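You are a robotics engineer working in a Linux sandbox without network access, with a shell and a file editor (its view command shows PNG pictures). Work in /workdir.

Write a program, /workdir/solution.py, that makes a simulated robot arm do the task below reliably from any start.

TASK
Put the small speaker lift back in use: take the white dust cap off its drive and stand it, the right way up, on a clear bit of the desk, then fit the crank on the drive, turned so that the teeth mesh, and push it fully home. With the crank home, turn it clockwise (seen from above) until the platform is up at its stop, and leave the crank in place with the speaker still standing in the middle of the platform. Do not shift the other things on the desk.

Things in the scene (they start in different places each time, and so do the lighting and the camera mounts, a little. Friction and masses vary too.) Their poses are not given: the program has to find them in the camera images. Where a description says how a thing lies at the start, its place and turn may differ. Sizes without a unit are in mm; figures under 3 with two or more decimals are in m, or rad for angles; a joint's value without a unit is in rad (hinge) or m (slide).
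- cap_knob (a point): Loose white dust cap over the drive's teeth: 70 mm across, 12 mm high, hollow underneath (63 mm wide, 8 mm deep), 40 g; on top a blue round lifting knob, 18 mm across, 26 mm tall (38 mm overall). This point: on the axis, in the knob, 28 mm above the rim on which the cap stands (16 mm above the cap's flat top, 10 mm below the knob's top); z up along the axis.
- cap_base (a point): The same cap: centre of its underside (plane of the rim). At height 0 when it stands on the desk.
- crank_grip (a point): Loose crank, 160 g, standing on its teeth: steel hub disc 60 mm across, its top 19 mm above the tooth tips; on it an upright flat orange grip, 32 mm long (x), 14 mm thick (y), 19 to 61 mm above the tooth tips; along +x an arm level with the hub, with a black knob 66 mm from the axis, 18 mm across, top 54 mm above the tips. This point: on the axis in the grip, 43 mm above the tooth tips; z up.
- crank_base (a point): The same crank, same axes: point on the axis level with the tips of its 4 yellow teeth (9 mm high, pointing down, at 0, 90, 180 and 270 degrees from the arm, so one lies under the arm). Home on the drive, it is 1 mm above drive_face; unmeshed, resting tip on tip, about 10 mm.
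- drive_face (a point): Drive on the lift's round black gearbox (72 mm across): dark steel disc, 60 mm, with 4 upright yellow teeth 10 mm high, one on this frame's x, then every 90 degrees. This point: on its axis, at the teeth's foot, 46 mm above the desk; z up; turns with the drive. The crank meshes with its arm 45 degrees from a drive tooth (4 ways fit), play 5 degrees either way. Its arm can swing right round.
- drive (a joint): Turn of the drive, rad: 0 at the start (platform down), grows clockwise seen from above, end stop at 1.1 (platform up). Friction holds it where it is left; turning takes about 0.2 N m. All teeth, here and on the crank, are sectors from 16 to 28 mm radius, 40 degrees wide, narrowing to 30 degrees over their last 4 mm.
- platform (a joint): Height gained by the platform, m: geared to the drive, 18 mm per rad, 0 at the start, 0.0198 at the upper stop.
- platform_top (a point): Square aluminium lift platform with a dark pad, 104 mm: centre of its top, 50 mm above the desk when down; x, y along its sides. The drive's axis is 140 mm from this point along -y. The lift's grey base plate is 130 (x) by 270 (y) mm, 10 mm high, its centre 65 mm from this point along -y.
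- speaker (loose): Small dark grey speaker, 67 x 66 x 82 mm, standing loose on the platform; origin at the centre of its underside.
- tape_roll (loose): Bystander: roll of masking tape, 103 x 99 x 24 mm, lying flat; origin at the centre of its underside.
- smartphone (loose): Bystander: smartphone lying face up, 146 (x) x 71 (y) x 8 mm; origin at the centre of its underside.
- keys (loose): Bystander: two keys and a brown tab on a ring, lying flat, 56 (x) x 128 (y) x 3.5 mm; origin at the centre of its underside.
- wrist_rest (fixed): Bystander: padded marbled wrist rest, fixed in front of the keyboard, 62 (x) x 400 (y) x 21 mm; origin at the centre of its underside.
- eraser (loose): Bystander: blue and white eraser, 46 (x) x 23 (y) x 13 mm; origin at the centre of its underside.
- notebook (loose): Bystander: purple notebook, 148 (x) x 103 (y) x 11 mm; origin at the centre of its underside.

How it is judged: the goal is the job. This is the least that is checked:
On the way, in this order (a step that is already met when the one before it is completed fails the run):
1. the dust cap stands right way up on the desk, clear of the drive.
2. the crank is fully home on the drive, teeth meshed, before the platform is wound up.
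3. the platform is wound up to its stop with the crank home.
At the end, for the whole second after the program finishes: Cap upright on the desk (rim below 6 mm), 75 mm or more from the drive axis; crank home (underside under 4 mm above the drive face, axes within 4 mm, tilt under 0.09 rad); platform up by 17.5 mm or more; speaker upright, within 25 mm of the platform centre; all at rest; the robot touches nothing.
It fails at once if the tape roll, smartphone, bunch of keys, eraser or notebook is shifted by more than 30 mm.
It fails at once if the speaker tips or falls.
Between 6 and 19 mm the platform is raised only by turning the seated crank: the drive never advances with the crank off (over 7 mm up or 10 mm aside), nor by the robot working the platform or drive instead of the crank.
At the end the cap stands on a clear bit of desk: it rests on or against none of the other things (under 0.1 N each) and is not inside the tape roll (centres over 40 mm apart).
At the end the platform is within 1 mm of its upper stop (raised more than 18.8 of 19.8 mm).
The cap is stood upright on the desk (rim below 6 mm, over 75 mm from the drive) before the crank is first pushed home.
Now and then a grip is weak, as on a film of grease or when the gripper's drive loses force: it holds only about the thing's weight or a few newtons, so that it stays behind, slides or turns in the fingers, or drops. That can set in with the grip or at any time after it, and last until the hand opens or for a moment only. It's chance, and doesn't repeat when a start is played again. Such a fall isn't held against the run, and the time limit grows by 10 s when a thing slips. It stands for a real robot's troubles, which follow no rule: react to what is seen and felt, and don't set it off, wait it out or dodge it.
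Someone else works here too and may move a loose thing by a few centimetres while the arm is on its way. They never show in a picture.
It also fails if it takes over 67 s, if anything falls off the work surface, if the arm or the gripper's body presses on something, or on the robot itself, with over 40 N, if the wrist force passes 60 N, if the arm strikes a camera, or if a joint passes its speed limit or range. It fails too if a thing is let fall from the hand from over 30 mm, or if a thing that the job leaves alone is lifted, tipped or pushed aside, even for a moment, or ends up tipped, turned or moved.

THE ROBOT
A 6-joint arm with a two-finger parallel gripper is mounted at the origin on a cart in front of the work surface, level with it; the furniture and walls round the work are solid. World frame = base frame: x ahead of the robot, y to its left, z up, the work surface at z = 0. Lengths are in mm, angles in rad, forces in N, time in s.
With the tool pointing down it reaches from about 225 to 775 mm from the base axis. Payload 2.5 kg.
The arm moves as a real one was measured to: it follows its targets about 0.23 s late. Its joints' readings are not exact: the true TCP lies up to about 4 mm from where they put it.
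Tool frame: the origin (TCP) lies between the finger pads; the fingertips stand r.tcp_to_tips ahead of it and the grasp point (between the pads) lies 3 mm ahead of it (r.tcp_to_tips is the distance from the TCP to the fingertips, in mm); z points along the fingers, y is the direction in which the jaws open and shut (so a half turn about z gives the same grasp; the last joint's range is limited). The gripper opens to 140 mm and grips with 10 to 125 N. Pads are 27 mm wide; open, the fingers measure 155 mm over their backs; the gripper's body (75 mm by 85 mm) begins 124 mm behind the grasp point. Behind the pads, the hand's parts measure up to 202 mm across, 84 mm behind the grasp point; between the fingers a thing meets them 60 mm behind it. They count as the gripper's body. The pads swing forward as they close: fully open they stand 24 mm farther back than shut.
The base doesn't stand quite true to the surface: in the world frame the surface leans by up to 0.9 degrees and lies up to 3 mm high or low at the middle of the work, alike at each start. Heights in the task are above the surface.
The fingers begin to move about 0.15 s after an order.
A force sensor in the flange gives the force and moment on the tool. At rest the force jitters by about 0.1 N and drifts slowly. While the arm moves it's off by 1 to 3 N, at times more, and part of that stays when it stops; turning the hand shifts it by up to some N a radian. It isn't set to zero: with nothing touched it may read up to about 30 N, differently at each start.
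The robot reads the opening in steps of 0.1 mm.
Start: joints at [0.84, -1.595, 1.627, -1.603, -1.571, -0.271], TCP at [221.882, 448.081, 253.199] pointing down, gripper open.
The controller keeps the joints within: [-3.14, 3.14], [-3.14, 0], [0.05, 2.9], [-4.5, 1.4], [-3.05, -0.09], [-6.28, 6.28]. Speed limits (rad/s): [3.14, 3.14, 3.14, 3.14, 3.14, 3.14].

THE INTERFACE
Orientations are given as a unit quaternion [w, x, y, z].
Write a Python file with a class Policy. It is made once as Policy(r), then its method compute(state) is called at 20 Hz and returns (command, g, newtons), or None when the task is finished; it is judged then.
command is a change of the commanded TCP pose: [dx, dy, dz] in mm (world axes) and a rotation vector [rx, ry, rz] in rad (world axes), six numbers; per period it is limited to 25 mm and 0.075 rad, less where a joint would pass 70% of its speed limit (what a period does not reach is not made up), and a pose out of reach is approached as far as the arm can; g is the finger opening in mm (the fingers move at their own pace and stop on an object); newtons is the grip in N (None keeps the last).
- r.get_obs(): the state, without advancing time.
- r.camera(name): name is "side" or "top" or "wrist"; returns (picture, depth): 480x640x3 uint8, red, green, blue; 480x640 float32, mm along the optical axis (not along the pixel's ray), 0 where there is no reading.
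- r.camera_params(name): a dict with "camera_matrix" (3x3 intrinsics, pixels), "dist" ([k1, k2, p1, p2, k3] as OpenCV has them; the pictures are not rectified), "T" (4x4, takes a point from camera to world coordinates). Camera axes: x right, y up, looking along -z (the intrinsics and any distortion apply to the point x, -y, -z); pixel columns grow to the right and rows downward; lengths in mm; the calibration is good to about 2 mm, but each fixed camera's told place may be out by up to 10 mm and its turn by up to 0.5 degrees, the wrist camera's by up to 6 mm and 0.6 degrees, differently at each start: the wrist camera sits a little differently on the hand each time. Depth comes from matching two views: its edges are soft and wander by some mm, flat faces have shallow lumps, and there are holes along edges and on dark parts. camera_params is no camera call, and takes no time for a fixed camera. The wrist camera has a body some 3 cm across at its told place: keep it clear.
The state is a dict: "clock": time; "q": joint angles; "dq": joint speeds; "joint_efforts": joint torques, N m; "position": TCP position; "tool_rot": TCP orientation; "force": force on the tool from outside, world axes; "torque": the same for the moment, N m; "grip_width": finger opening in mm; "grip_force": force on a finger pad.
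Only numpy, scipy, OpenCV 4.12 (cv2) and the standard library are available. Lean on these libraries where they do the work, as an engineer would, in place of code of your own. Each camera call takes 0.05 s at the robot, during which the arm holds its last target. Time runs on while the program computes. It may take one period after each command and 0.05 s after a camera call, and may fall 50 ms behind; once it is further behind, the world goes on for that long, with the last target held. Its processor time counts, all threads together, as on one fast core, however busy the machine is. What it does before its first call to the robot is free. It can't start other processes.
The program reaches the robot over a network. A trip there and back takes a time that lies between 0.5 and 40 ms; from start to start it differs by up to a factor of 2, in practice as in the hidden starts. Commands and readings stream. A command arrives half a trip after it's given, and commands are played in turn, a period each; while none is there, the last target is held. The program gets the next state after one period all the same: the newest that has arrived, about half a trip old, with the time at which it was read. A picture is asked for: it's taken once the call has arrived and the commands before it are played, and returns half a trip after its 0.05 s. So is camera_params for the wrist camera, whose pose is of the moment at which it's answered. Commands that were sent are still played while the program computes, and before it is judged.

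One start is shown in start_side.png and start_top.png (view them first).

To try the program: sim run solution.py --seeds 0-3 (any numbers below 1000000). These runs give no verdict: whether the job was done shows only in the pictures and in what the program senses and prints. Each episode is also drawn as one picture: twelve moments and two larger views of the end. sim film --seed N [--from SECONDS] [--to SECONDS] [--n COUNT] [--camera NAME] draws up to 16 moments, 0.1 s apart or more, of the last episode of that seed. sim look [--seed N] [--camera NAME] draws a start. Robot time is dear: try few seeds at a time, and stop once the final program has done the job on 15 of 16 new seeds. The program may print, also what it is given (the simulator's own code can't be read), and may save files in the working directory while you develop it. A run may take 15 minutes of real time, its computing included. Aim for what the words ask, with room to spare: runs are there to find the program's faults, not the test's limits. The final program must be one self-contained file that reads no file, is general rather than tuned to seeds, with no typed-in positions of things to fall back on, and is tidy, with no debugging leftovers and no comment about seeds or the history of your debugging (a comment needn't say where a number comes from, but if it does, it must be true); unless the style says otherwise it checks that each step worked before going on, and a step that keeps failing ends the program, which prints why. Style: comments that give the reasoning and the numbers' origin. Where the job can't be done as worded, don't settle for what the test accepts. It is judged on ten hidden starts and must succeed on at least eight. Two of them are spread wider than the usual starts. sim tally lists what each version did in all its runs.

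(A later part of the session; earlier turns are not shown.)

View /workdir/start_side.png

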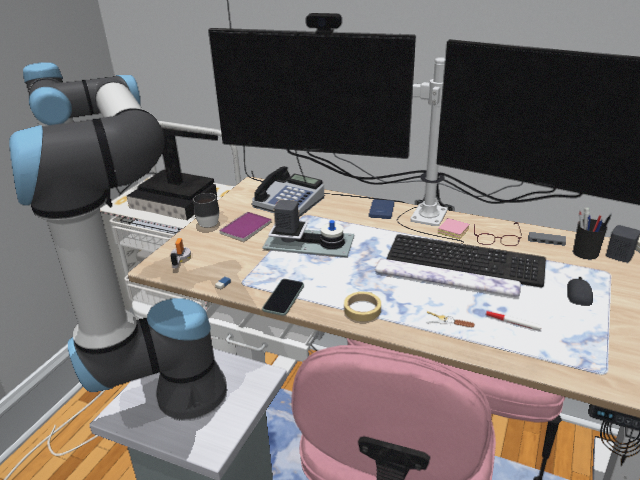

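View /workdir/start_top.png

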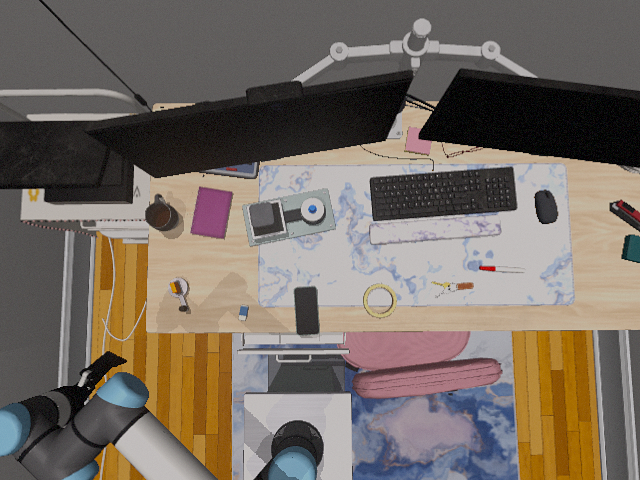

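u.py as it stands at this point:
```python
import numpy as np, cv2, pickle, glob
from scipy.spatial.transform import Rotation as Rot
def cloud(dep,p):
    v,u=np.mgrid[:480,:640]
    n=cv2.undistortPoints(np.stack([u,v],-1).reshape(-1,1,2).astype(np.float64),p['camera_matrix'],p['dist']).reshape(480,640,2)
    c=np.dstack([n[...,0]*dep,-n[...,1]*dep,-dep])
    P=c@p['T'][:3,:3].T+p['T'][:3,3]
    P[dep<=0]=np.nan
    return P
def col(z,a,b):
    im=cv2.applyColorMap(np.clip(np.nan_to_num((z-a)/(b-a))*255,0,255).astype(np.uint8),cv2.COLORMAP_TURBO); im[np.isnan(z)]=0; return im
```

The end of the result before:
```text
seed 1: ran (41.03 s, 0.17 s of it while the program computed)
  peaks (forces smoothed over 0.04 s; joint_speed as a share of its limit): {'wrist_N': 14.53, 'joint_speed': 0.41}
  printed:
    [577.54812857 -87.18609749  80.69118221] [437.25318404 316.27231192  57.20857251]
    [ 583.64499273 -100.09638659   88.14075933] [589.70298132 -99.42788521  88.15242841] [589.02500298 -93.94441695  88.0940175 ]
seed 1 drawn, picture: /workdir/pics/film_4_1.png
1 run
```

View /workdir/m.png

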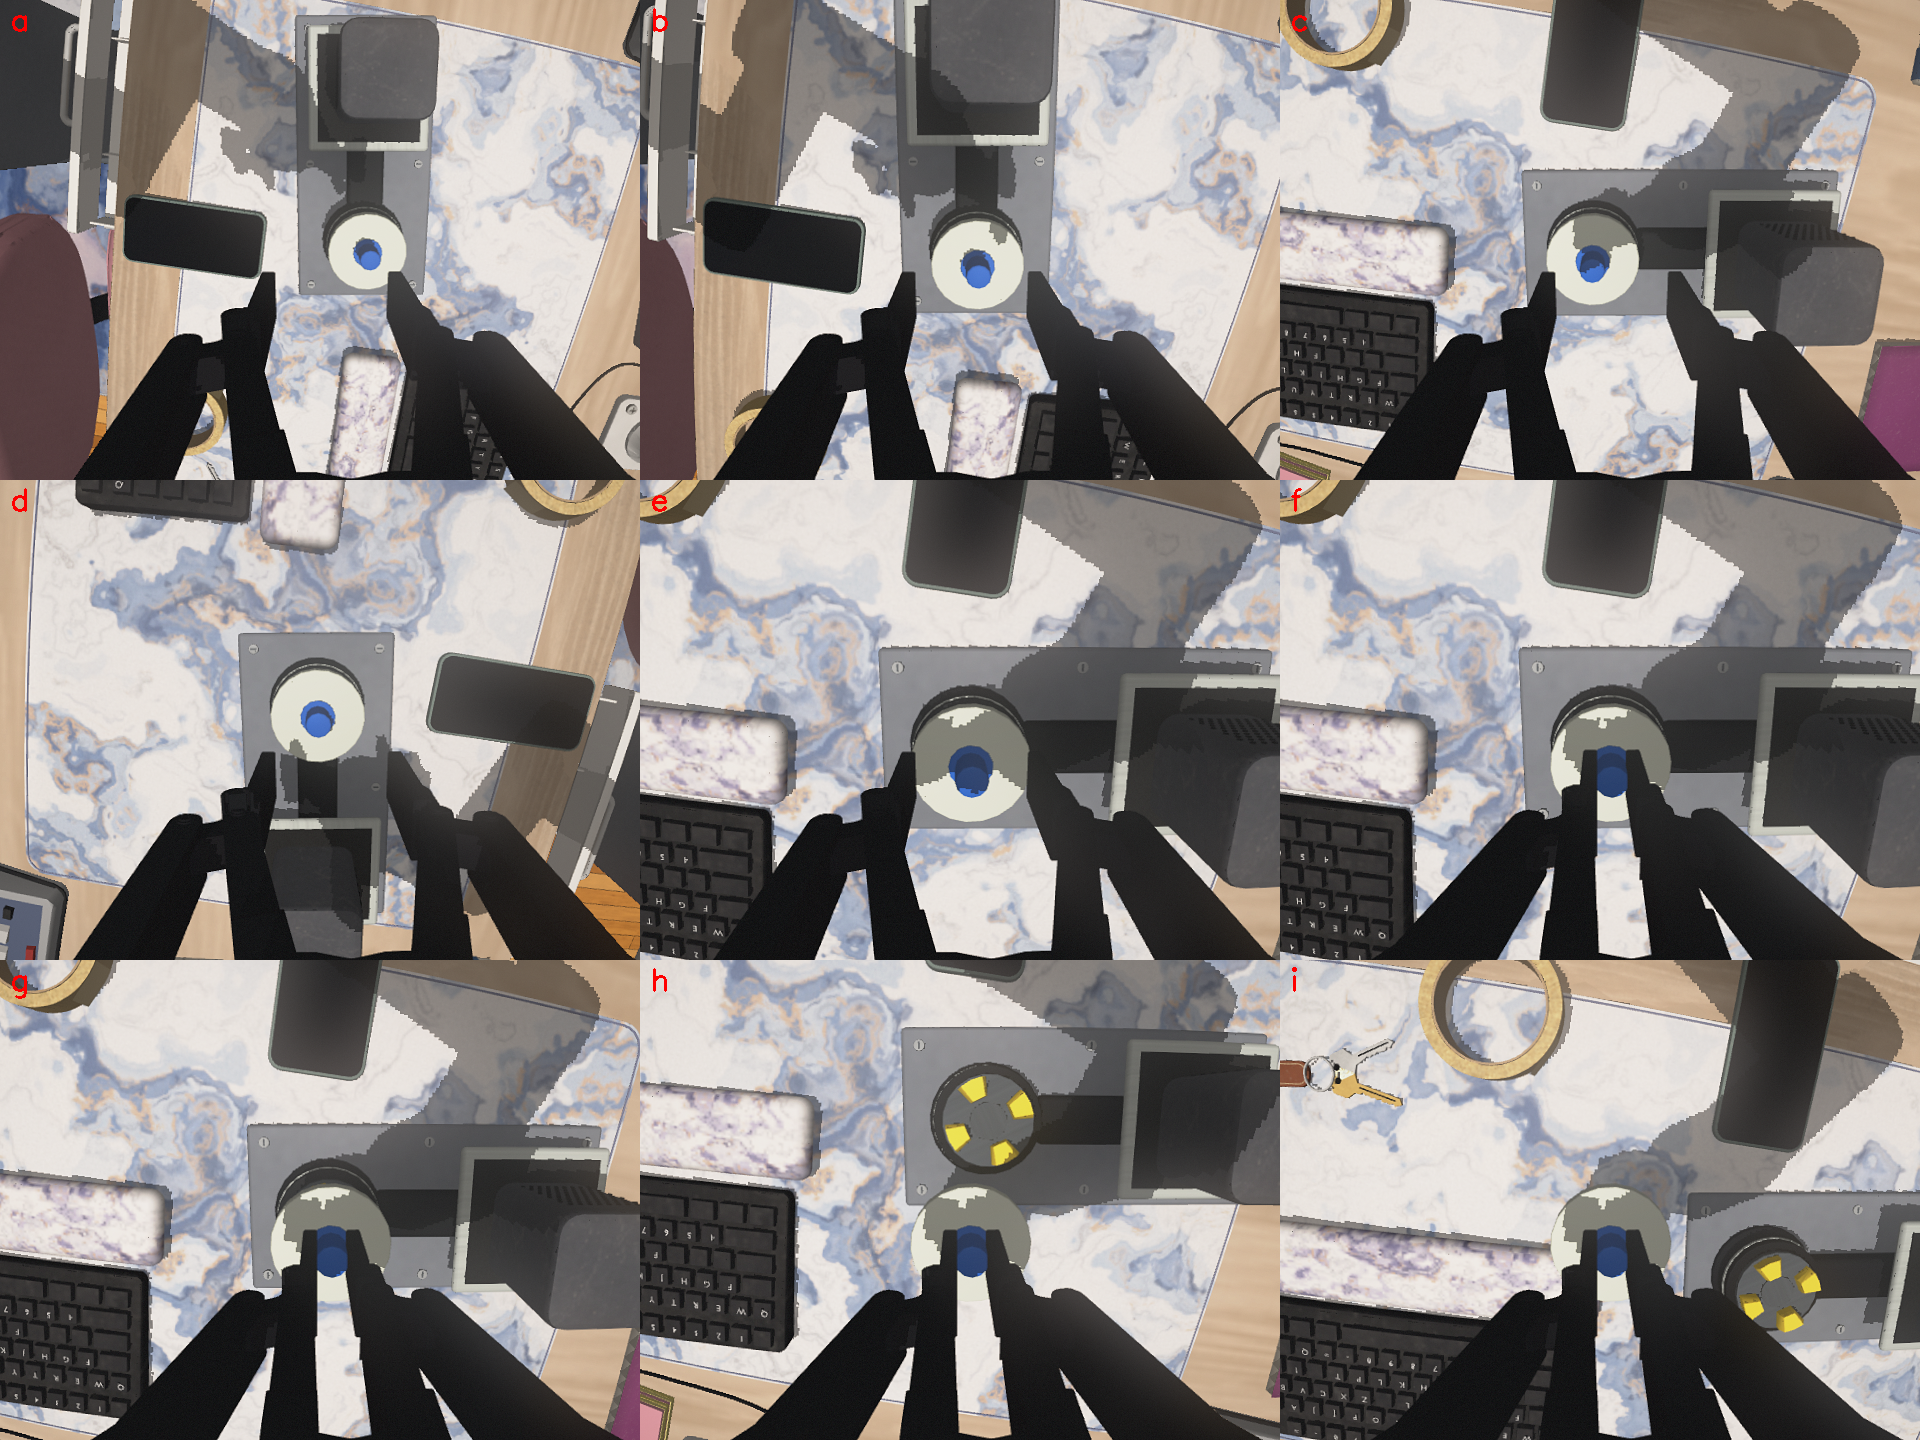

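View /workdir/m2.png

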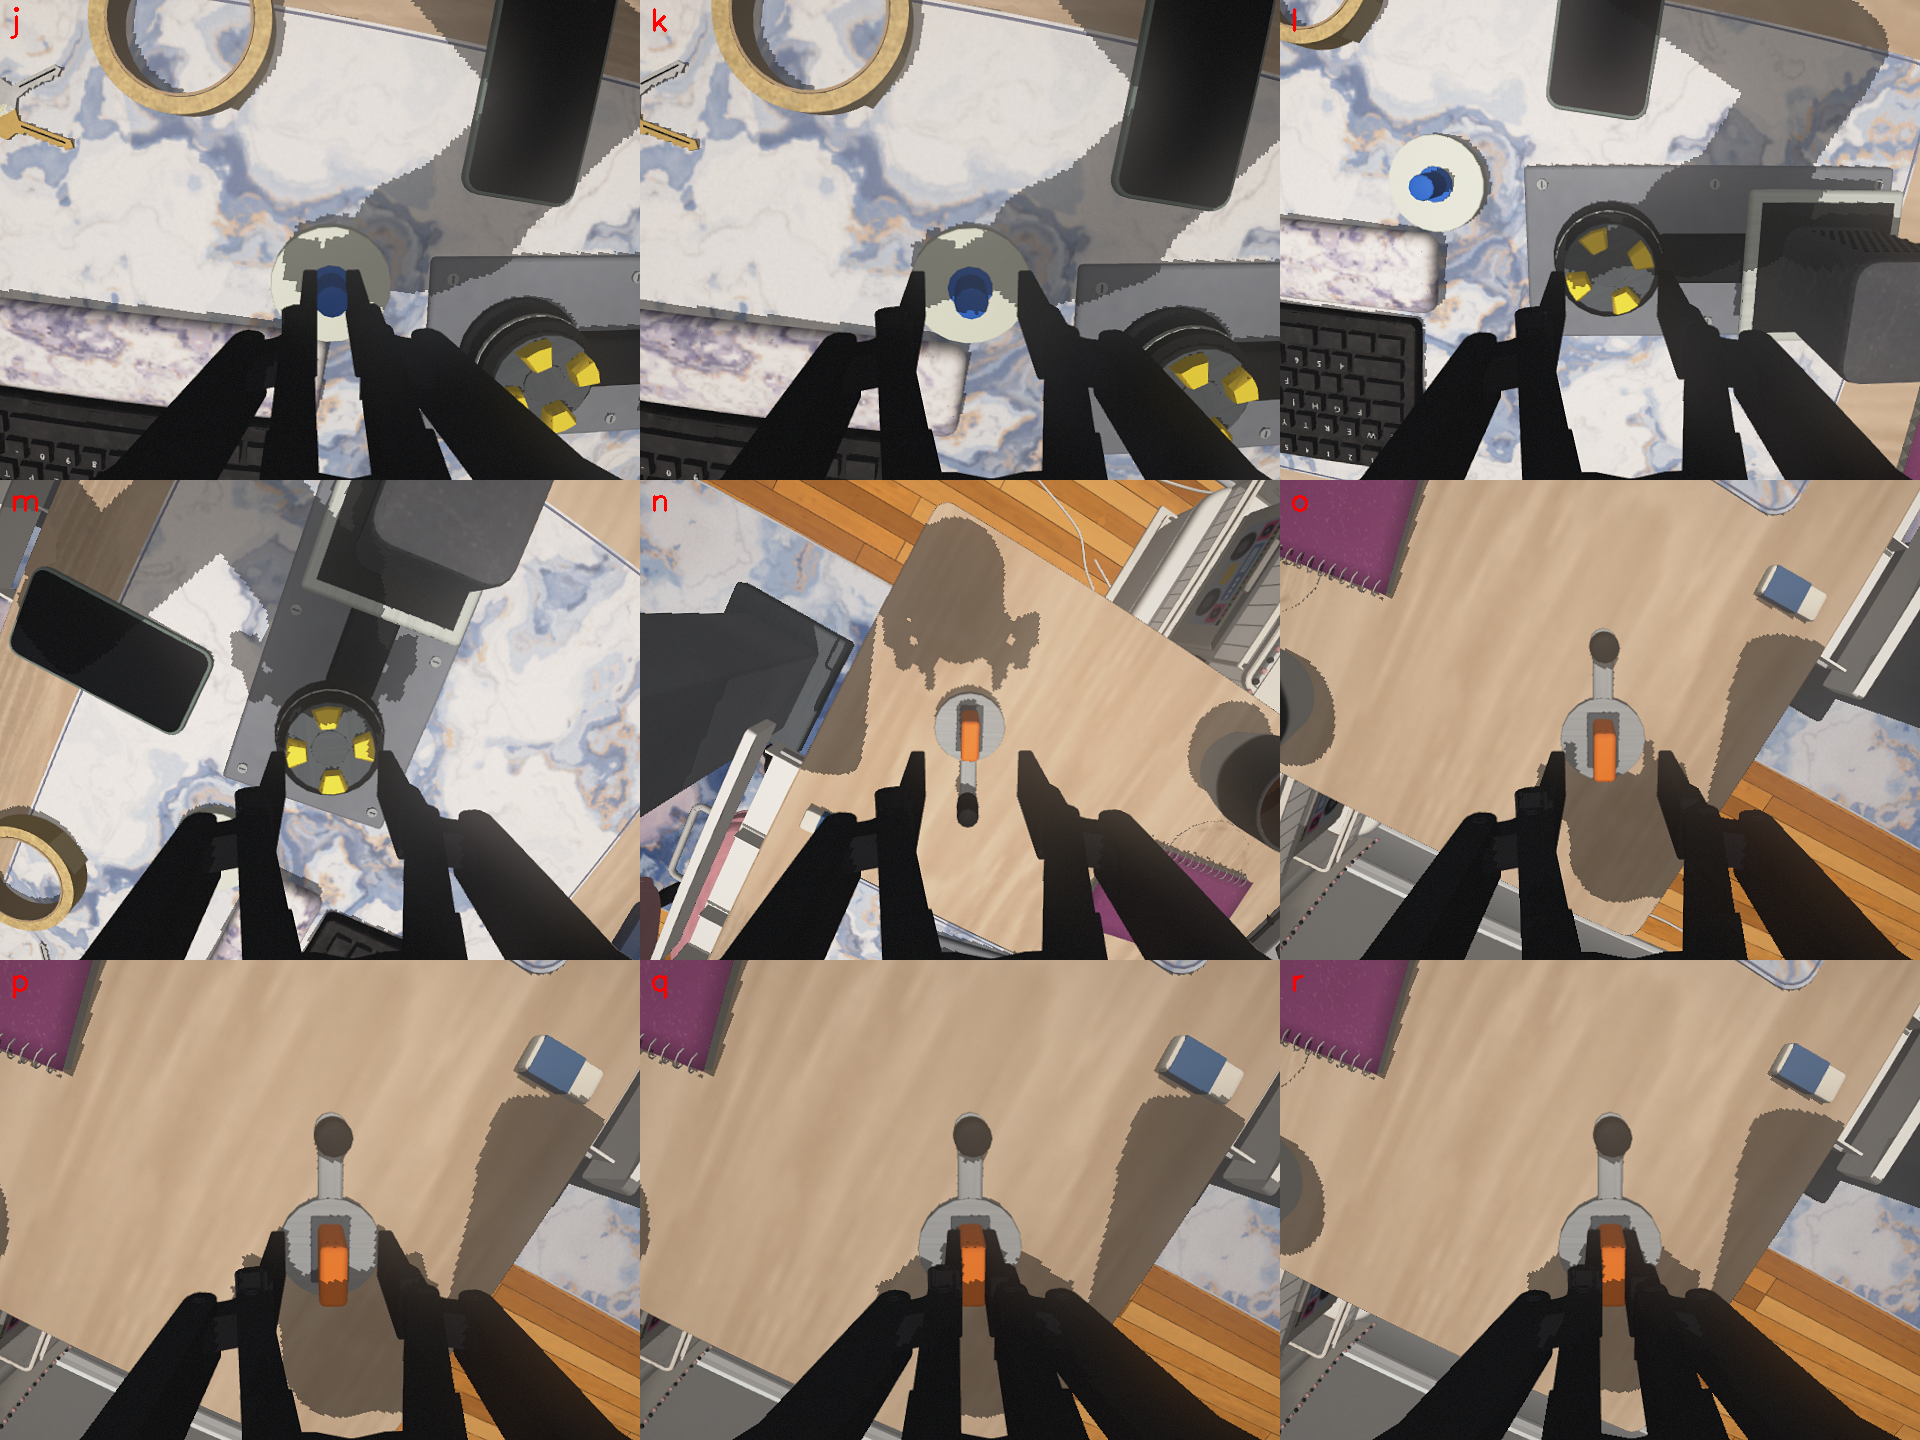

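```bash
cd /workdir; python3 -c "
from u import *
np.set_printoptions(suppress=True,precision=2,linewidth=200)
pics,log=pickle.load(open('d/p2.pkl','rb'))
D={p[0]:p for p in pics}
def plane(P):
    Q=P[::4,::4].reshape(-1,3);Q=Q[abs(Q[:,2])<15];A=np.c_[Q[:,:2]-[550,0],np.ones(len(Q))];c=np.array([0,0,np.median(Q[:,2])])
    for t in (8,4,2,1.5,1):
        m=abs(A@c-Q[:,2])<t;c=np.linalg.lstsq(A[m],Q[m,2],rcond=None)[0]
    return c,(A@c-Q[:,2])[m].std()
H={}
for t,im,d,p,st in pics:
    P=cloud(d,p);c,s=plane(P);print(t,st['clock'],np.degrees(c[:2]),c[2],s,st['position'],st['force'],st['torque'],st['grip_width'],st['grip_force'])
    H[t]=P[...,2]-(P[...,:2]-[550,0])@c[:2]-c[2]
z=lambda a:cv2.resize(a[140:360,220:440],None,fx=2.5,fy=2.5,interpolation=cv2.INTER_NEAREST)
cv2.imwrite('m.png',np.vstack([np.hstack([col(H[t],-3,8)[:,:550] for t in 'ain']),np.hstack([z(col(H['c'],50,90)),z(col(H['l'],35,62)),z(col(H['q'],0,65))]),np.hstack([z(D[t][1][...,::-1]) for t in 'clq'])]))
for t,(u,v) in [('c',(290,270)),('c',(312,268)),('l',(330,272)),('l',(346,302)),('q',(332,176)),('q',(333,305)),('q',(296,275)),('c',(550,290))]: print(t,H[t][v,u])
for st,p,h in log[:60:2]+log[300:460:3]: print(round(st['clock'],2),st['position']-p,p[2].round(1),st['force'],st['torque'],st['grip_width'],round(st['grip_force'],1))
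"
```

View /workdir/m.png

```text
top 0.0 [0.41 0.53] -1.8372143312632494 0.5802888103304581 [221.88 448.08 253.2 ] [ 0.84 -6.77 -2.89] [-0.06  0.04 -0.08] 140.06 0.0
a 3.9583 [0.78 0.09] 2.1543058240595196 0.540735340479112 [547.51 -87.12 230.  ] [ 2.52 -2.92 -3.49] [-0.07 -0.01 -0.04] 60.047 0.0
b 5.0333 [0.85 0.15] 2.050900528759122 0.5324216468798211 [577.42 -87.19 170.24] [ 2.8  -4.27 -2.25] [-0.06  0.   -0.04] 60.047 0.0
c 7.6083 [1.14 0.04] 1.5125243309749354 0.5476104601092313 [577.55 -87.18 170.  ] [-1.26  2.11 -2.36] [-0.01 -0.03 -0.02] 60.047 0.0
d 10.1833 [0.88 0.48] 2.669844285928525 0.5203266187545101 [577.55 -87.19 170.  ] [-6.99 -1.21 -2.57] [ 0.02  0.02 -0.11] 60.047 0.0
e 12.8083 [1.02 0.26] 2.237691242250547 0.5104916304504179 [586.33 -97.02  94.14] [-0.99  2.76 -1.79] [-0.01 -0.03 -0.04] 60.047 0.0
f 13.825 [1.01 0.24] 2.1594039783981382 0.513436799401396 [586.42 -97.06  94.26] [-0.78  2.84 -0.64] [ 0.    0.01 -0.04] 15.495999999999999 30.062470491975546
g 14.85 [1.01 0.21] 2.155127695393478 0.5157217874247054 [586.35 -97.03 128.92] [-0.4   2.53 -3.26] [-0.   -0.05 -0.03] 15.495999999999999 29.934589248150587
h 15.925 [0.92 0.22] 1.9963582152301111 0.5230222400888433 [656.01 -97.01 129.06] [-1.5   2.61 -3.78] [-0.   -0.06 -0.03] 15.495999999999999 29.93458790704608
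i 17.5 [1.11 0.19] 1.8013553036585521 0.5248113437804904 [ 556.45 -226.86  129.08] [ 0.07  2.36 -3.6 ] [-0.02 -0.07 -0.04] 15.495999999999999 29.934367518872023
j 18.575 [1.   0.23] 1.7749562785499755 0.5045841045677844 [ 556.31 -227.     60.24] [-0.76  2.18 -3.13] [-0.01 -0.04 -0.04] 15.495999999999999 29.937825333327055
k 23.8 [0.98 0.23] 1.8599035323818276 0.5011671976498625 [ 556.33 -227.02   43.75] [-0.4   2.47 -2.2 ] [-0.01 -0.03 -0.04] 50.064 0.0
l 26.325 [1.02 0.24] 2.18130320070936 0.5091377409350344 [586.29 -97.23 115.02] [-0.11  2.02 -3.11] [-0.   -0.06 -0.02] 50.064 0.0
m 28.5 [0.86 0.1 ] 2.13176576449163 0.5131843995733101 [586.33 -97.02 115.  ] [ 3.6  -2.95 -2.91] [-0.08 -0.01 -0.03] 50.064 0.0
n 31.975 [0.88 0.23] 1.7259894416914652 0.5237220475602409 [437.28 316.19 170.  ] [ 2.58 -1.92 -2.79] [-0.06 -0.02 -0.04] 50.064 0.0
o 36.5 [0.85 0.64] -0.8423532144779402 0.5095186945936147 [440.73 307.73 110.  ] [-7.04 -2.6  -2.53] [ 0.02  0.04 -0.13] 50.064 0.0
p 37.525 [0.83 0.66] -1.1494817337702028 0.5013289539747028 [444.02 308.74  52.04] [-6.41 -2.46 -2.72] [ 0.02  0.07 -0.11] 50.064 0.0
q 38.55 [0.81 0.65] -1.0558724712810084 0.5031200101535457 [444.34 308.85  52.16] [-7.54 -3.02  2.37] [-0.04  0.14 -0.12] 11.026 79.76414223361644
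r 39.575 [0.84 0.65] -0.8429422575067869 0.5105086078489965 [443.96 308.72  91.41] [-6.96 -2.51 -4.81] [ 0.05  0.02 -0.14] 11.026 79.0375375961139
c 60.34362146147293
c 86.9304053154005
l 47.18619033501814
l 55.486654854353915
q 55.57679190717442
q 61.9904237220109
q 19.32068801416168
c 131.55873633488153
0.0 [-0.18  0.3   0.01] 253.2 [ 0.84 -6.77 -2.89] [-0.06  0.04 -0.08] 140.06 0.0
0.16 [-1.64  2.7   0.12] 253.1 [ 0.8  -6.51 -2.86] [-0.06  0.03 -0.06] 140.06 0.0
0.26 [-4.35  7.17  0.32] 252.9 [ 0.61 -6.12 -3.49] [-0.04  0.04 -0.07] 132.163 0.0
0.36 [-7.78 12.79  0.54] 252.6 [ 1.   -5.79 -3.41] [-0.03  0.05 -0.09] 107.27999999999999 0.0
0.46 [-11.47  18.89   0.8 ] 252.2 [ 0.34 -5.88 -3.01] [-0.02  0.06 -0.09] 82.24799999999999 0.0
0.56 [-15.2   25.08   1.07] 251.6 [ 1.24 -5.48 -2.26] [-0.02  0.05 -0.1 ] 60.642999999999994 0.0
0.66 [-18.82  31.17   1.37] 251.0 [ 1.35 -5.42 -3.39] [-0.02  0.03 -0.07] 60.047 0.0
0.76 [-22.27  37.02   1.65] 250.4 [ 0.64 -5.11 -4.43] [-0.03  0.05 -0.07] 60.047 0.0
0.86 [-25.51  42.57   1.92] 249.6 [-0.18 -5.62 -3.57] [-0.03  0.06 -0.09] 60.047 0.0
0.96 [-28.49  47.75   2.17] 248.8 [ 1.71 -5.91 -3.84] [-0.03  0.03 -0.08] 60.047 0.0
1.06 [-31.2  52.5   2.4] 247.9 [-0.03 -6.36 -2.45] [-0.05  0.06 -0.08] 60.047 0.0
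1.16 [-33.62  56.79   2.6 ] 246.9 [ 0.12 -6.36 -3.98] [-0.04  0.05 -0.07] 60.047 0.0
1.26 [-35.74  60.58   2.76] 245.9 [ 1.4  -4.7  -3.13] [-0.06  0.02 -0.09] 60.047 0.0
1.36 [-37.51  63.86   2.9 ] 244.9 [ 1.62 -5.22 -2.2 ] [-0.04  0.03 -0.06] 60.047 0.0
1.46 [-38.98  66.57   3.  ] 243.8 [ 1.76 -3.98 -3.9 ] [-0.05  0.03 -0.06] 60.047 0.0
1.56 [-40.1   68.7    3.06] 242.7 [ 1.24 -5.01 -2.61] [-0.04  0.02 -0.07] 60.047 0.0
1.66 [-40.87  70.22   3.1 ] 241.6 [ 1.23 -3.88 -4.05] [-0.07  0.04 -0.08] 60.047 0.0
1.76 [-41.29  71.13   3.12] 240.5 [ 0.64 -5.55 -2.93] [-0.06  0.02 -0.07] 60.047 0.0
1.86 [-41.36  71.39   3.11] 239.4 [ 1.41 -4.35 -0.08] [-0.06 -0.01 -0.05] 60.047 0.0
1.96 [-41.06  70.99   3.07] 238.3 [ 1.92 -4.75 -3.13] [-0.07  0.01 -0.07] 60.047 0.0
2.06 [-40.42  69.93   3.07] 237.3 [ 0.84 -4.89 -3.17] [-0.1   0.01 -0.05] 60.047 0.0
2.16 [-39.42  68.21   3.02] 236.3 [ 2.79 -3.98 -3.95] [-0.07  0.01 -0.04] 60.047 0.0
2.26 [-38.06  65.85   2.96] 235.3 [ 3.76 -3.53 -3.16] [-0.09 -0.   -0.06] 60.047 0.0
2.36 [-36.37  62.85   2.87] 234.4 [ 2.23 -4.56 -2.29] [-0.1  -0.01 -0.06] 60.047 0.0
2.46 [-34.36  59.26   2.75] 233.6 [ 1.96 -5.02 -3.35] [-0.11 -0.01 -0.05] 60.047 0.0
2.56 [-32.02  55.11   2.6 ] 232.8 [ 2.66 -3.35 -3.98] [-0.11 -0.02 -0.07] 60.047 0.0
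2.66 [-29.4   50.46   2.42] 232.2 [ 2.69 -4.59 -1.9 ] [-0.13 -0.02 -0.05] 60.047 0.0
2.76 [-26.49  45.35   2.19] 231.6 [ 2.   -4.79 -1.23] [-0.1  -0.03 -0.05] 60.047 0.0
2.86 [-23.33  39.83   1.94] 231.0 [ 3.4  -3.99 -3.75] [-0.11 -0.02 -0.07] 60.047 0.0
2.96 [-19.95  33.96   1.65] 230.6 [ 1.59 -4.79 -2.63] [-0.11 -0.05 -0.04] 60.047 0.0
15.62 [-4.   -0.1   0.01] 129.1 [-1.05  1.95 -3.75] [ 0.01 -0.1  -0.03] 15.495999999999999 29.9
15.78 [-1.14 -0.02 -0.07] 129.1 [-0.86  2.54 -3.96] [ 0.   -0.06 -0.03] 15.495999999999999 29.9
15.93 [ 0.43  1.   -0.06] 129.1 [-1.5   2.61 -3.78] [-0.   -0.06 -0.03] 15.495999999999999 29.9
16.15 [11.38 14.86 -0.06] 129.1 [-1.05  2.44 -3.5 ] [ 0.03 -0.09 -0.04] 15.495999999999999 29.9
16.3 [28.21 36.74 -0.09] 129.1 [ 0.25  3.97 -3.25] [ 0.11 -0.15 -0.04] 15.495999999999999 29.9
16.45 [41.06 52.96 -0.02] 129.1 [ 0.69  3.64 -3.72] [ 0.09 -0.13 -0.04] 15.495999999999999 29.9
16.6 [44.06 56.07  0.08] 129.1 [-0.38  2.82 -3.63] [ 0.04 -0.07 -0.05] 15.495999999999999 29.9
16.75 [35.51 44.55  0.13] 129.1 [-1.11  2.59 -2.76] [-0.04 -0.04 -0.04] 15.495999999999999 29.9
16.9 [18.19 22.33  0.1 ] 129.1 [-0.1   1.49 -3.64] [-0.1   0.01 -0.04] 15.495999999999999 29.9
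17.05 [6.14 7.34 0.04] 129.1 [-0.45  1.98 -3.08] [-0.11  0.03 -0.04] 15.495999999999999 29.9
17.2 [ 1.76  2.09 -0.01] 129.1 [-0.47  2.88 -3.67] [-0.02 -0.02 -0.04] 15.495999999999999 29.9
17.35 [ 0.47  0.58 -0.03] 129.1 [-0.07  2.24 -4.03] [-0.01 -0.04 -0.05] 15.495999999999999 29.9
17.5 [0.11 0.16 2.6 ] 126.5 [ 0.07  2.36 -3.6 ] [-0.02 -0.07 -0.04] 15.495999999999999 29.9
17.73 [ 0.1  -0.03 33.77] 94.6 [ 0.05  3.49 -2.39] [-0.   -0.04 -0.06] 15.495999999999999 29.9
17.88 [ 0.46 -0.3  52.41] 62.6 [ 0.15  1.96 -1.53] [ 0.01 -0.04 -0.04] 15.495999999999999 29.9
18.02 [ 0.44 -0.31 27.26] 60.0 [-0.13  2.62 -4.08] [-0.01 -0.07 -0.02] 15.495999999999999 29.9
18.18 [ 0.04 -0.04  8.68] 60.0 [-0.22  1.93 -3.54] [ 0.01 -0.04 -0.04] 15.495999999999999 29.9
18.32 [-0.02  0.01  2.43] 60.0 [-0.48  1.85 -2.95] [-0.   -0.03 -0.02] 15.495999999999999 29.9
18.48 [-0.03  0.01  0.63] 60.0 [-0.95  1.89 -2.72] [ 0.01 -0.03 -0.05] 15.495999999999999 29.9
18.7 [-0.02  0.02  0.55] 59.5 [-0.49  2.16 -2.87] [-0.02 -0.03 -0.02] 15.495999999999999 29.9
18.85 [-0.02  0.02  1.08] 58.8 [-0.17  2.03 -2.76] [-0.   -0.04 -0.03] 15.495999999999999 29.9
19.0 [-0.02  0.02  1.28] 58.0 [-0.38  1.56 -2.94] [-0.   -0.04 -0.03] 15.495999999999999 29.9
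19.15 [-0.02  0.02  1.33] 57.2 [-0.54  1.23 -3.17] [-0.01 -0.05 -0.02] 15.495999999999999 29.9
19.3 [-0.02  0.02  1.35] 56.5 [-0.28  1.58 -3.15] [ 0.01 -0.04 -0.04] 15.495999999999999 29.9
19.45 [-0.02  0.02  1.35] 55.8 [-0.04  1.16 -2.93] [-0.   -0.03 -0.02] 15.495999999999999 29.9
19.6 [-0.02  0.02  1.36] 55.0 [-0.29  1.55 -2.8 ] [-0.03 -0.05 -0.02] 15.495999999999999 29.9
19.75 [-0.02  0.02  1.36] 54.2 [-0.82  1.39 -3.12] [-0.01 -0.04 -0.02] 15.495999999999999 29.9
19.9 [-0.02  0.02  1.36] 53.5 [-0.65  1.57 -3.47] [-0.   -0.04 -0.02] 15.495999999999999 29.9
20.05 [-0.02  0.02  1.35] 52.8 [-0.9   1.64 -3.26] [-0.01 -0.05 -0.02] 15.495999999999999 29.9
20.2 [-0.03  0.02  1.36] 52.0 [-0.7   2.14 -2.73] [ 0.01 -0.05 -0.03] 15.495999999999999 29.9
20.35 [-0.03  0.02  1.35] 51.2 [-0.52  1.9  -3.56] [ 0.02 -0.06 -0.03] 15.495999999999999 29.9
20.5 [-0.02  0.02  1.35] 50.5 [-0.36  1.93 -3.43] [-0.01 -0.05 -0.02] 15.495999999999999 29.9
20.65 [-0.02  0.02  1.35] 49.8 [-0.23  1.38 -2.97] [ 0.01 -0.05 -0.02] 15.495999999999999 29.9
20.8 [-0.03  0.02  1.36] 49.0 [-0.49  1.11 -2.62] [-0.01 -0.04 -0.02] 15.495999999999999 29.9
20.95 [-0.03  0.02  1.36] 48.2 [-0.6   1.41 -3.08] [-0.   -0.03 -0.05] 15.495999999999999 29.9
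21.1 [-0.02  0.02  1.36] 47.5 [-0.31  1.37 -2.91] [-0.   -0.05 -0.02] 15.495999999999999 29.9
21.25 [-0.02  0.02  1.36] 46.8 [ 0.01  1.6  -3.29] [-0.   -0.05 -0.03] 15.495999999999999 29.9
21.4 [-0.03  0.02  1.35] 46.0 [-0.39  1.93 -2.87] [-0.01 -0.03 -0.03] 15.495999999999999 29.9
21.55 [-0.03  0.02  1.35] 45.2 [-0.28  2.49 -2.52] [-0.01 -0.03 -0.01] 15.495999999999999 29.9
21.7 [-0.03  0.02  1.35] 44.5 [-0.57  1.88 -2.51] [-0.01 -0.04 -0.04] 15.495999999999999 29.9
21.85 [-0.02  0.02  1.36] 43.8 [-0.23  2.32 -2.48] [ 0.   -0.03 -0.03] 15.495999999999999 29.9
22.0 [ 0.17 -0.11  1.08] 43.8 [-2.9   3.37  6.37] [ 0.5   0.74 -0.03] 15.495999999999999 30.7
22.15 [ 0.31 -0.2   1.02] 43.8 [-3.78  4.05  9.95] [ 0.67  1.05 -0.02] 15.495999999999999 31.0
22.3 [ 0.36 -0.24  1.01] 43.8 [-3.89  4.15 10.92] [ 0.72  1.12 -0.02] 15.495999999999999 31.1
22.45 [ 0.37 -0.24  1.01] 43.8 [-4.07  4.16 11.05] [ 0.76  1.19 -0.03] 15.495999999999999 31.1
22.6 [ 0.37 -0.24  1.01] 43.8 [-4.25  4.39 11.45] [ 0.78  1.2  -0.04] 15.495999999999999 31.1
22.75 [ 0.37 -0.24  1.01] 43.8 [-4.19  4.24 11.4 ] [ 0.76  1.22 -0.05] 15.495999999999999 31.1
22.9 [ 0.37 -0.24  1.  ] 43.8 [-4.1   4.31 11.42] [ 0.76  1.2  -0.04] 15.495999999999999 31.1
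23.05 [ 0.25 -0.16  0.65] 43.8 [-0.57  2.63 -2.91] [ 0.   -0.05 -0.03] 23.392999999999997 0.0
23.2 [0.   0.   0.02] 43.8 [-0.4   2.54 -2.22] [-0.01 -0.03 -0.04] 49.91499999999999 0.0
23.35 [-0.    0.01 -0.  ] 43.8 [-0.44  2.36 -2.19] [ 0.01 -0.04 -0.02] 50.064 0.0
23.5 [-0.    0.01 -0.  ] 43.8 [-0.66  2.49 -2.2 ] [-0.01 -0.05 -0.05] 50.064 0.0
23.65 [-0.  0.  0.] 43.8 [-0.58  2.29 -2.26] [-0.   -0.03 -0.04] 50.064 0.0
23.8 [-0.    0.   -2.11] 45.9 [-0.4   2.47 -2.2 ] [-0.01 -0.03 -0.04] 50.064 0.0
```

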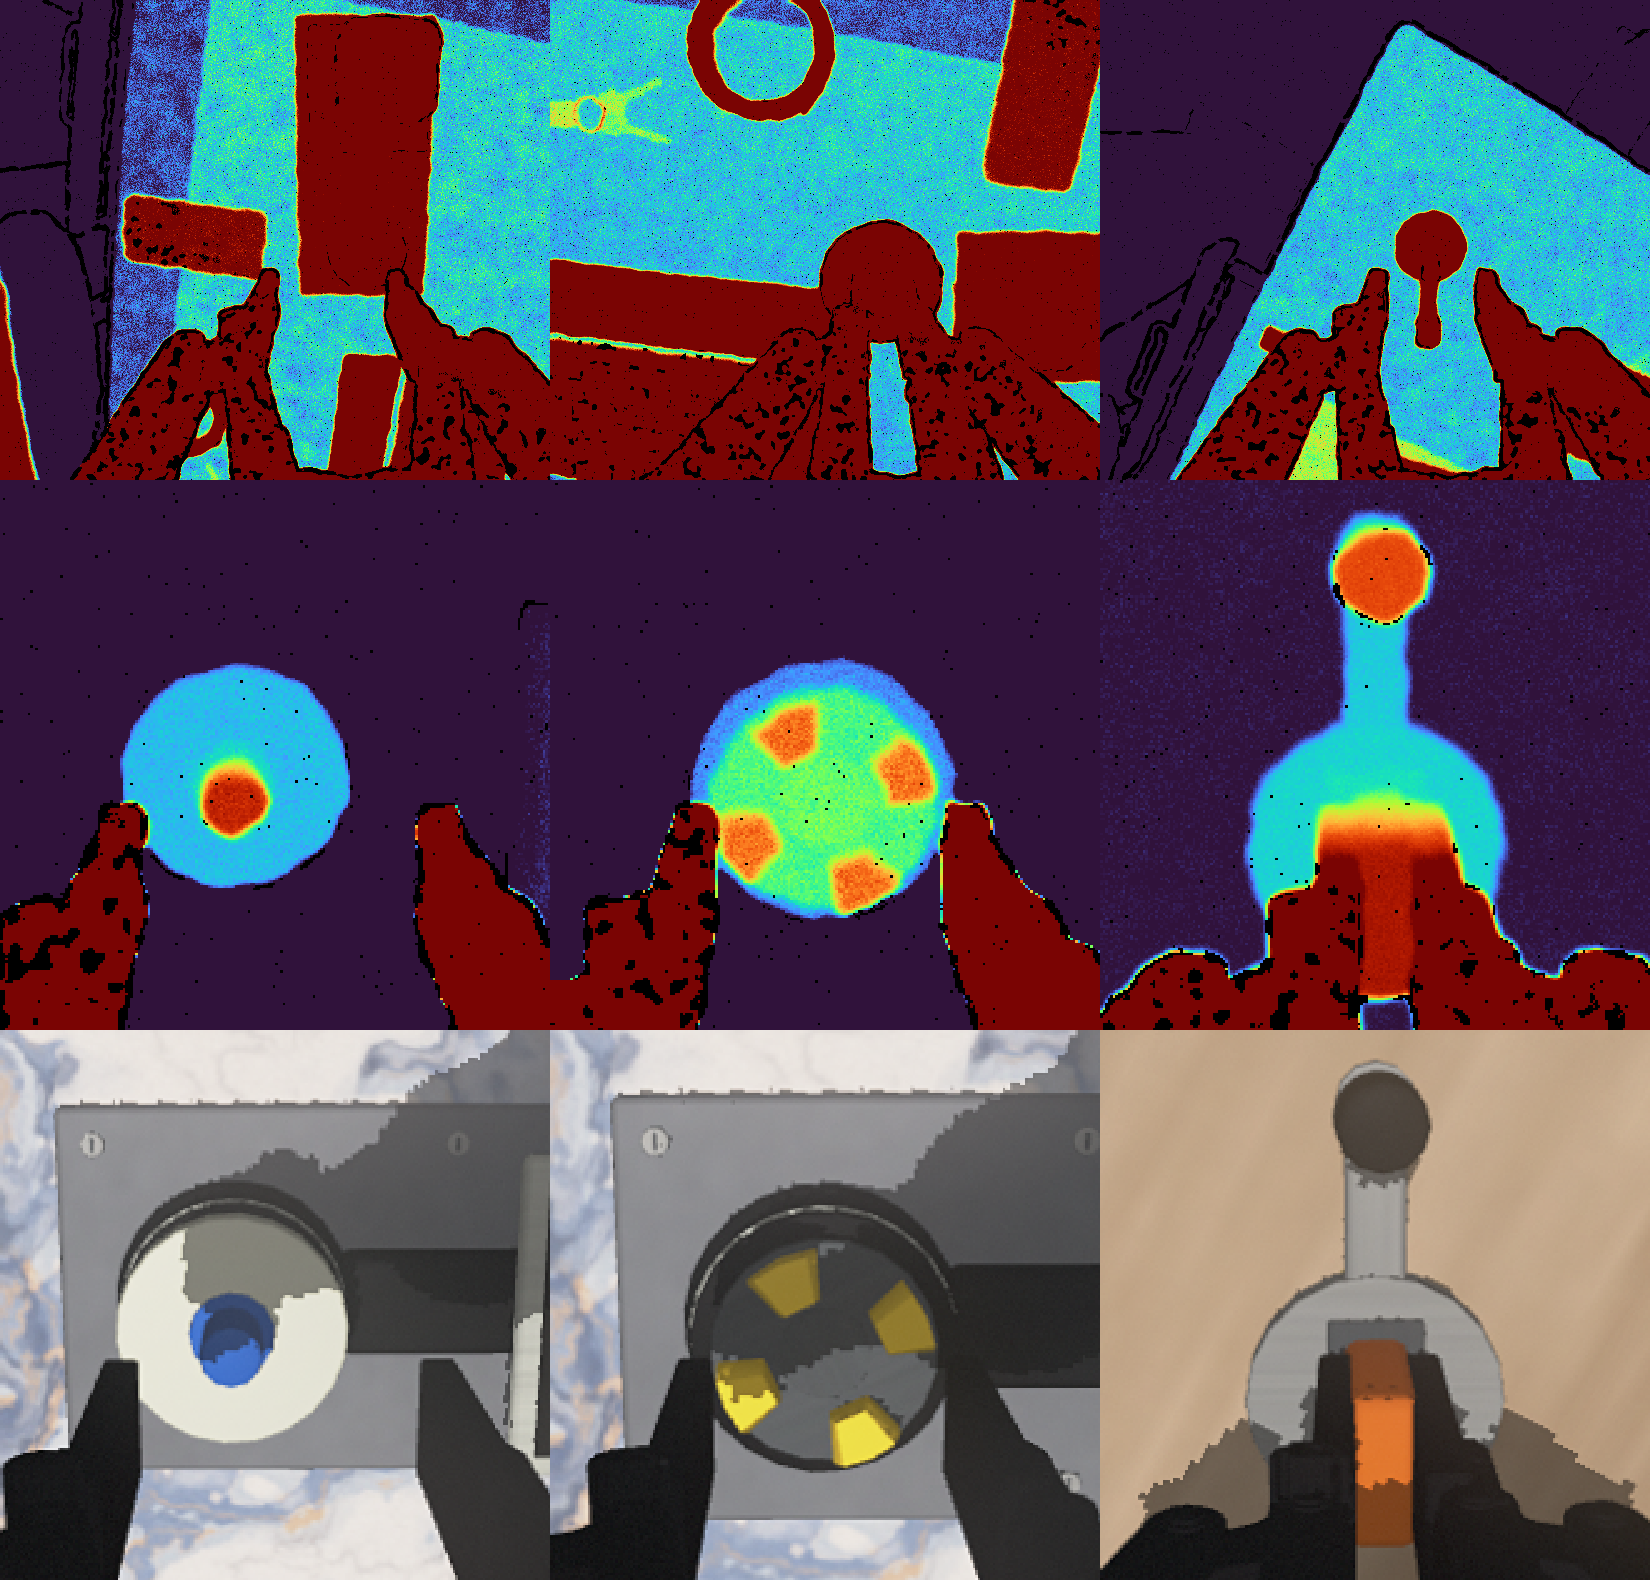

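```bash
cd /workdir; python3 -c "
from u import *
np.set_printoptions(suppress=True,precision=2,linewidth=200)
pics,log=pickle.load(open('d/p2.pkl','rb'))
D={p[0]:p for p in pics}
z=lambda a,u,v:cv2.resize(a[v-60:v+60,u-60:u+60],None,fx=5,fy=5,interpolation=cv2.INTER_NEAREST)
S=[('k',330,290),('m',330,265),('p',330,290)]
cv2.imwrite('m.png',np.vstack([np.hstack([z(D[t][1][...,::-1],u,v) for t,u,v in S]),np.hstack([z(cv2.applyColorMap(cv2.cvtColor(D[t][1],cv2.COLOR_RGB2HSV)[...,1],cv2.COLORMAP_TURBO),u,v) for t,u,v in S])]))
for t,u,v0,v1 in [('e',331,255,325),('p',333,250,355)]:
  P=cloud(*D[t][2:4]);h=cv2.cvtColor(D[t][1],cv2.COLOR_RGB2HSV)
  for v in range(v0,v1,4): print(t,v,P[v,u],h[v,u])
h=cv2.cvtColor(D['m'][1],cv2.COLOR_RGB2HSV);print(h[238,328],h[303,333],h[272,295])
for f in glob.glob('pics/look_[1-6].png'):
  h=cv2.cvtColor(cv2.imread(f),cv2.COLOR_BGR2HSV)[180:320,150:470]
  for lo,hi in [((98,120,60),(120,255,255)),((5,150,100),(20,255,255))]:
    m=cv2.inRange(h,lo,hi);n,l,st,c=cv2.connectedComponentsWithStats(m);print(f,[(int(st[i,4]),np.median(h[l==i],0)) for i in range(1,n) if st[i,4]>8])
"
```

View /workdir/m.png

```text
e 255 [ 572.39 -102.65   61.67] [ 28  25 130]
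e 259 [ 574.45 -102.29   62.54] [ 28  26 129]
e 263 [ 576.79 -101.86   62.43] [ 30  24 130]
e 267 [ 578.58 -101.58   64.19] [110 147 111]
e 271 [ 580.74 -101.19   64.67] [111 139 114]
e 275 [ 581.51 -101.2    69.56] [110 120  89]
e 279 [ 581.79 -101.33   75.66] [111 119  88]
e 283 [ 581.62 -101.58   82.77] [111 120  89]
e 287 [ 582.18 -101.61   87.38] [111 135 115]
e 291 [ 584.16 -101.26   87.8 ] [110 145 114]
e 295 [ 586.42 -100.83   87.48] [110 142 113]
e 299 [ 587.89 -100.62   89.29] [110 146 112]
e 303 [ 590.68 -100.05   87.63] [110 146 112]
e 307 [592.98 -99.61  87.33] [110 147 109]
e 311 [594.84 -99.29  88.14] [111 137 104]
e 315 [597.92 -98.66  86.03] [109 181 200]
e 319 [609.63 -95.84  64.05] [ 26  19 231]
e 323 [612.56 -95.26  63.02] [ 26  18 229]
p 250 [454.41 294.14  20.12] [ 18   8 165]
p 254 [453.48 295.88  21.38] [ 19  12 171]
p 258 [452.37 297.87  21.52] [ 0  3 99]
p 262 [451.68 299.28  24.11] [120   3  99]
p 266 [451.95 299.33  31.96] [ 10 161 128]
p 270 [451.68 300.13  36.45] [ 11 163 128]
p 274 [451.64 300.59  41.96] [ 11 167 130]
p 278 [452.02 300.42  49.38] [ 11 171 131]
p 282 [452.04 300.76  54.63] [ 11 176 132]
p 286 [452.32 300.7   60.93] [ 11 185 146]
p 290 [450.97 302.98  59.16] [ 12 196 224]
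p 294 [450.23 304.37  60.36] [ 12 197 231]
p 298 [449.8  305.32  62.92] [ 12 197 231]
p 302 [448.54 307.46  61.74] [ 12 198 230]
p 306 [447.41 309.43  61.17] [ 12 198 231]
p 310 [446.69 310.8   62.39] [ 12 200 230]
p 314 [445.66 312.62  62.29] [ 12 201 230]
p 318 [444.89 314.06  63.27] [ 12 200 232]
p 322 [443.7  316.11  62.6 ] [ 12 193 136]
p 326 [442.78 317.78  62.99] [ 11 190 130]
p 330 [441.43 320.09  61.76] [ 11 190 130]
p 334 [440.33 322.03  61.53] [ 11 196 129]
p 338 [439.25 323.93  61.43] [ 12 198 129]
p 342 [438.51 325.32  62.55] [ 12 196 129]
p 346 [nan nan nan] [ 12 142 111]
p 350 [418.84 356.04   1.96] [ 15  74 107]
p 354 [417.57 358.32   2.43] [ 16  70 105]
[ 23 178 145] [ 28 173 239] [ 28 172 239]
pics/look_5.png [(47, array([105., 190., 211.])), (26, array([104. , 132. , 165.5]))]
pics/look_5.png [(56, array([ 19., 175., 192.])), (13, array([ 17., 255., 166.])), (66, array([ 11. , 169.5, 167. ]))]
pics/look_4.png [(49, array([104., 194., 212.])), (40, array([104., 136., 174.]))]
pics/look_4.png [(15, array([ 17., 255., 212.])), (61, array([ 11., 163., 170.]))]
pics/look_3.png [(49, array([107., 168., 191.])), (57, array([105., 141., 151.]))]
pics/look_3.png [(163, array([ 19., 254., 181.])), (56, array([ 17., 255., 232.])), (35, array([ 10., 164., 145.])), (43, array([ 19., 248., 172.]))]
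pics/look_6.png [(38, array([108. , 145.5, 193. ]))]
pics/look_6.png [(30, array([ 18.5, 182.5, 195. ]))]
pics/look_1.png [(49, array([106., 201., 187.])), (62, array([104., 136., 141.]))]
pics/look_1.png [(68, array([ 11. , 173.5, 144. ])), (71, array([ 16., 255., 218.]))]
pics/look_2.png [(48, array([107. , 200.5, 181.5])), (58, array([104.5, 138. , 148. ]))]
pics/look_2.png [(94, array([ 19. , 232.5, 177. ])), (43, array([ 18., 255., 229.])), (27, array([ 18., 216., 154.]))]
```

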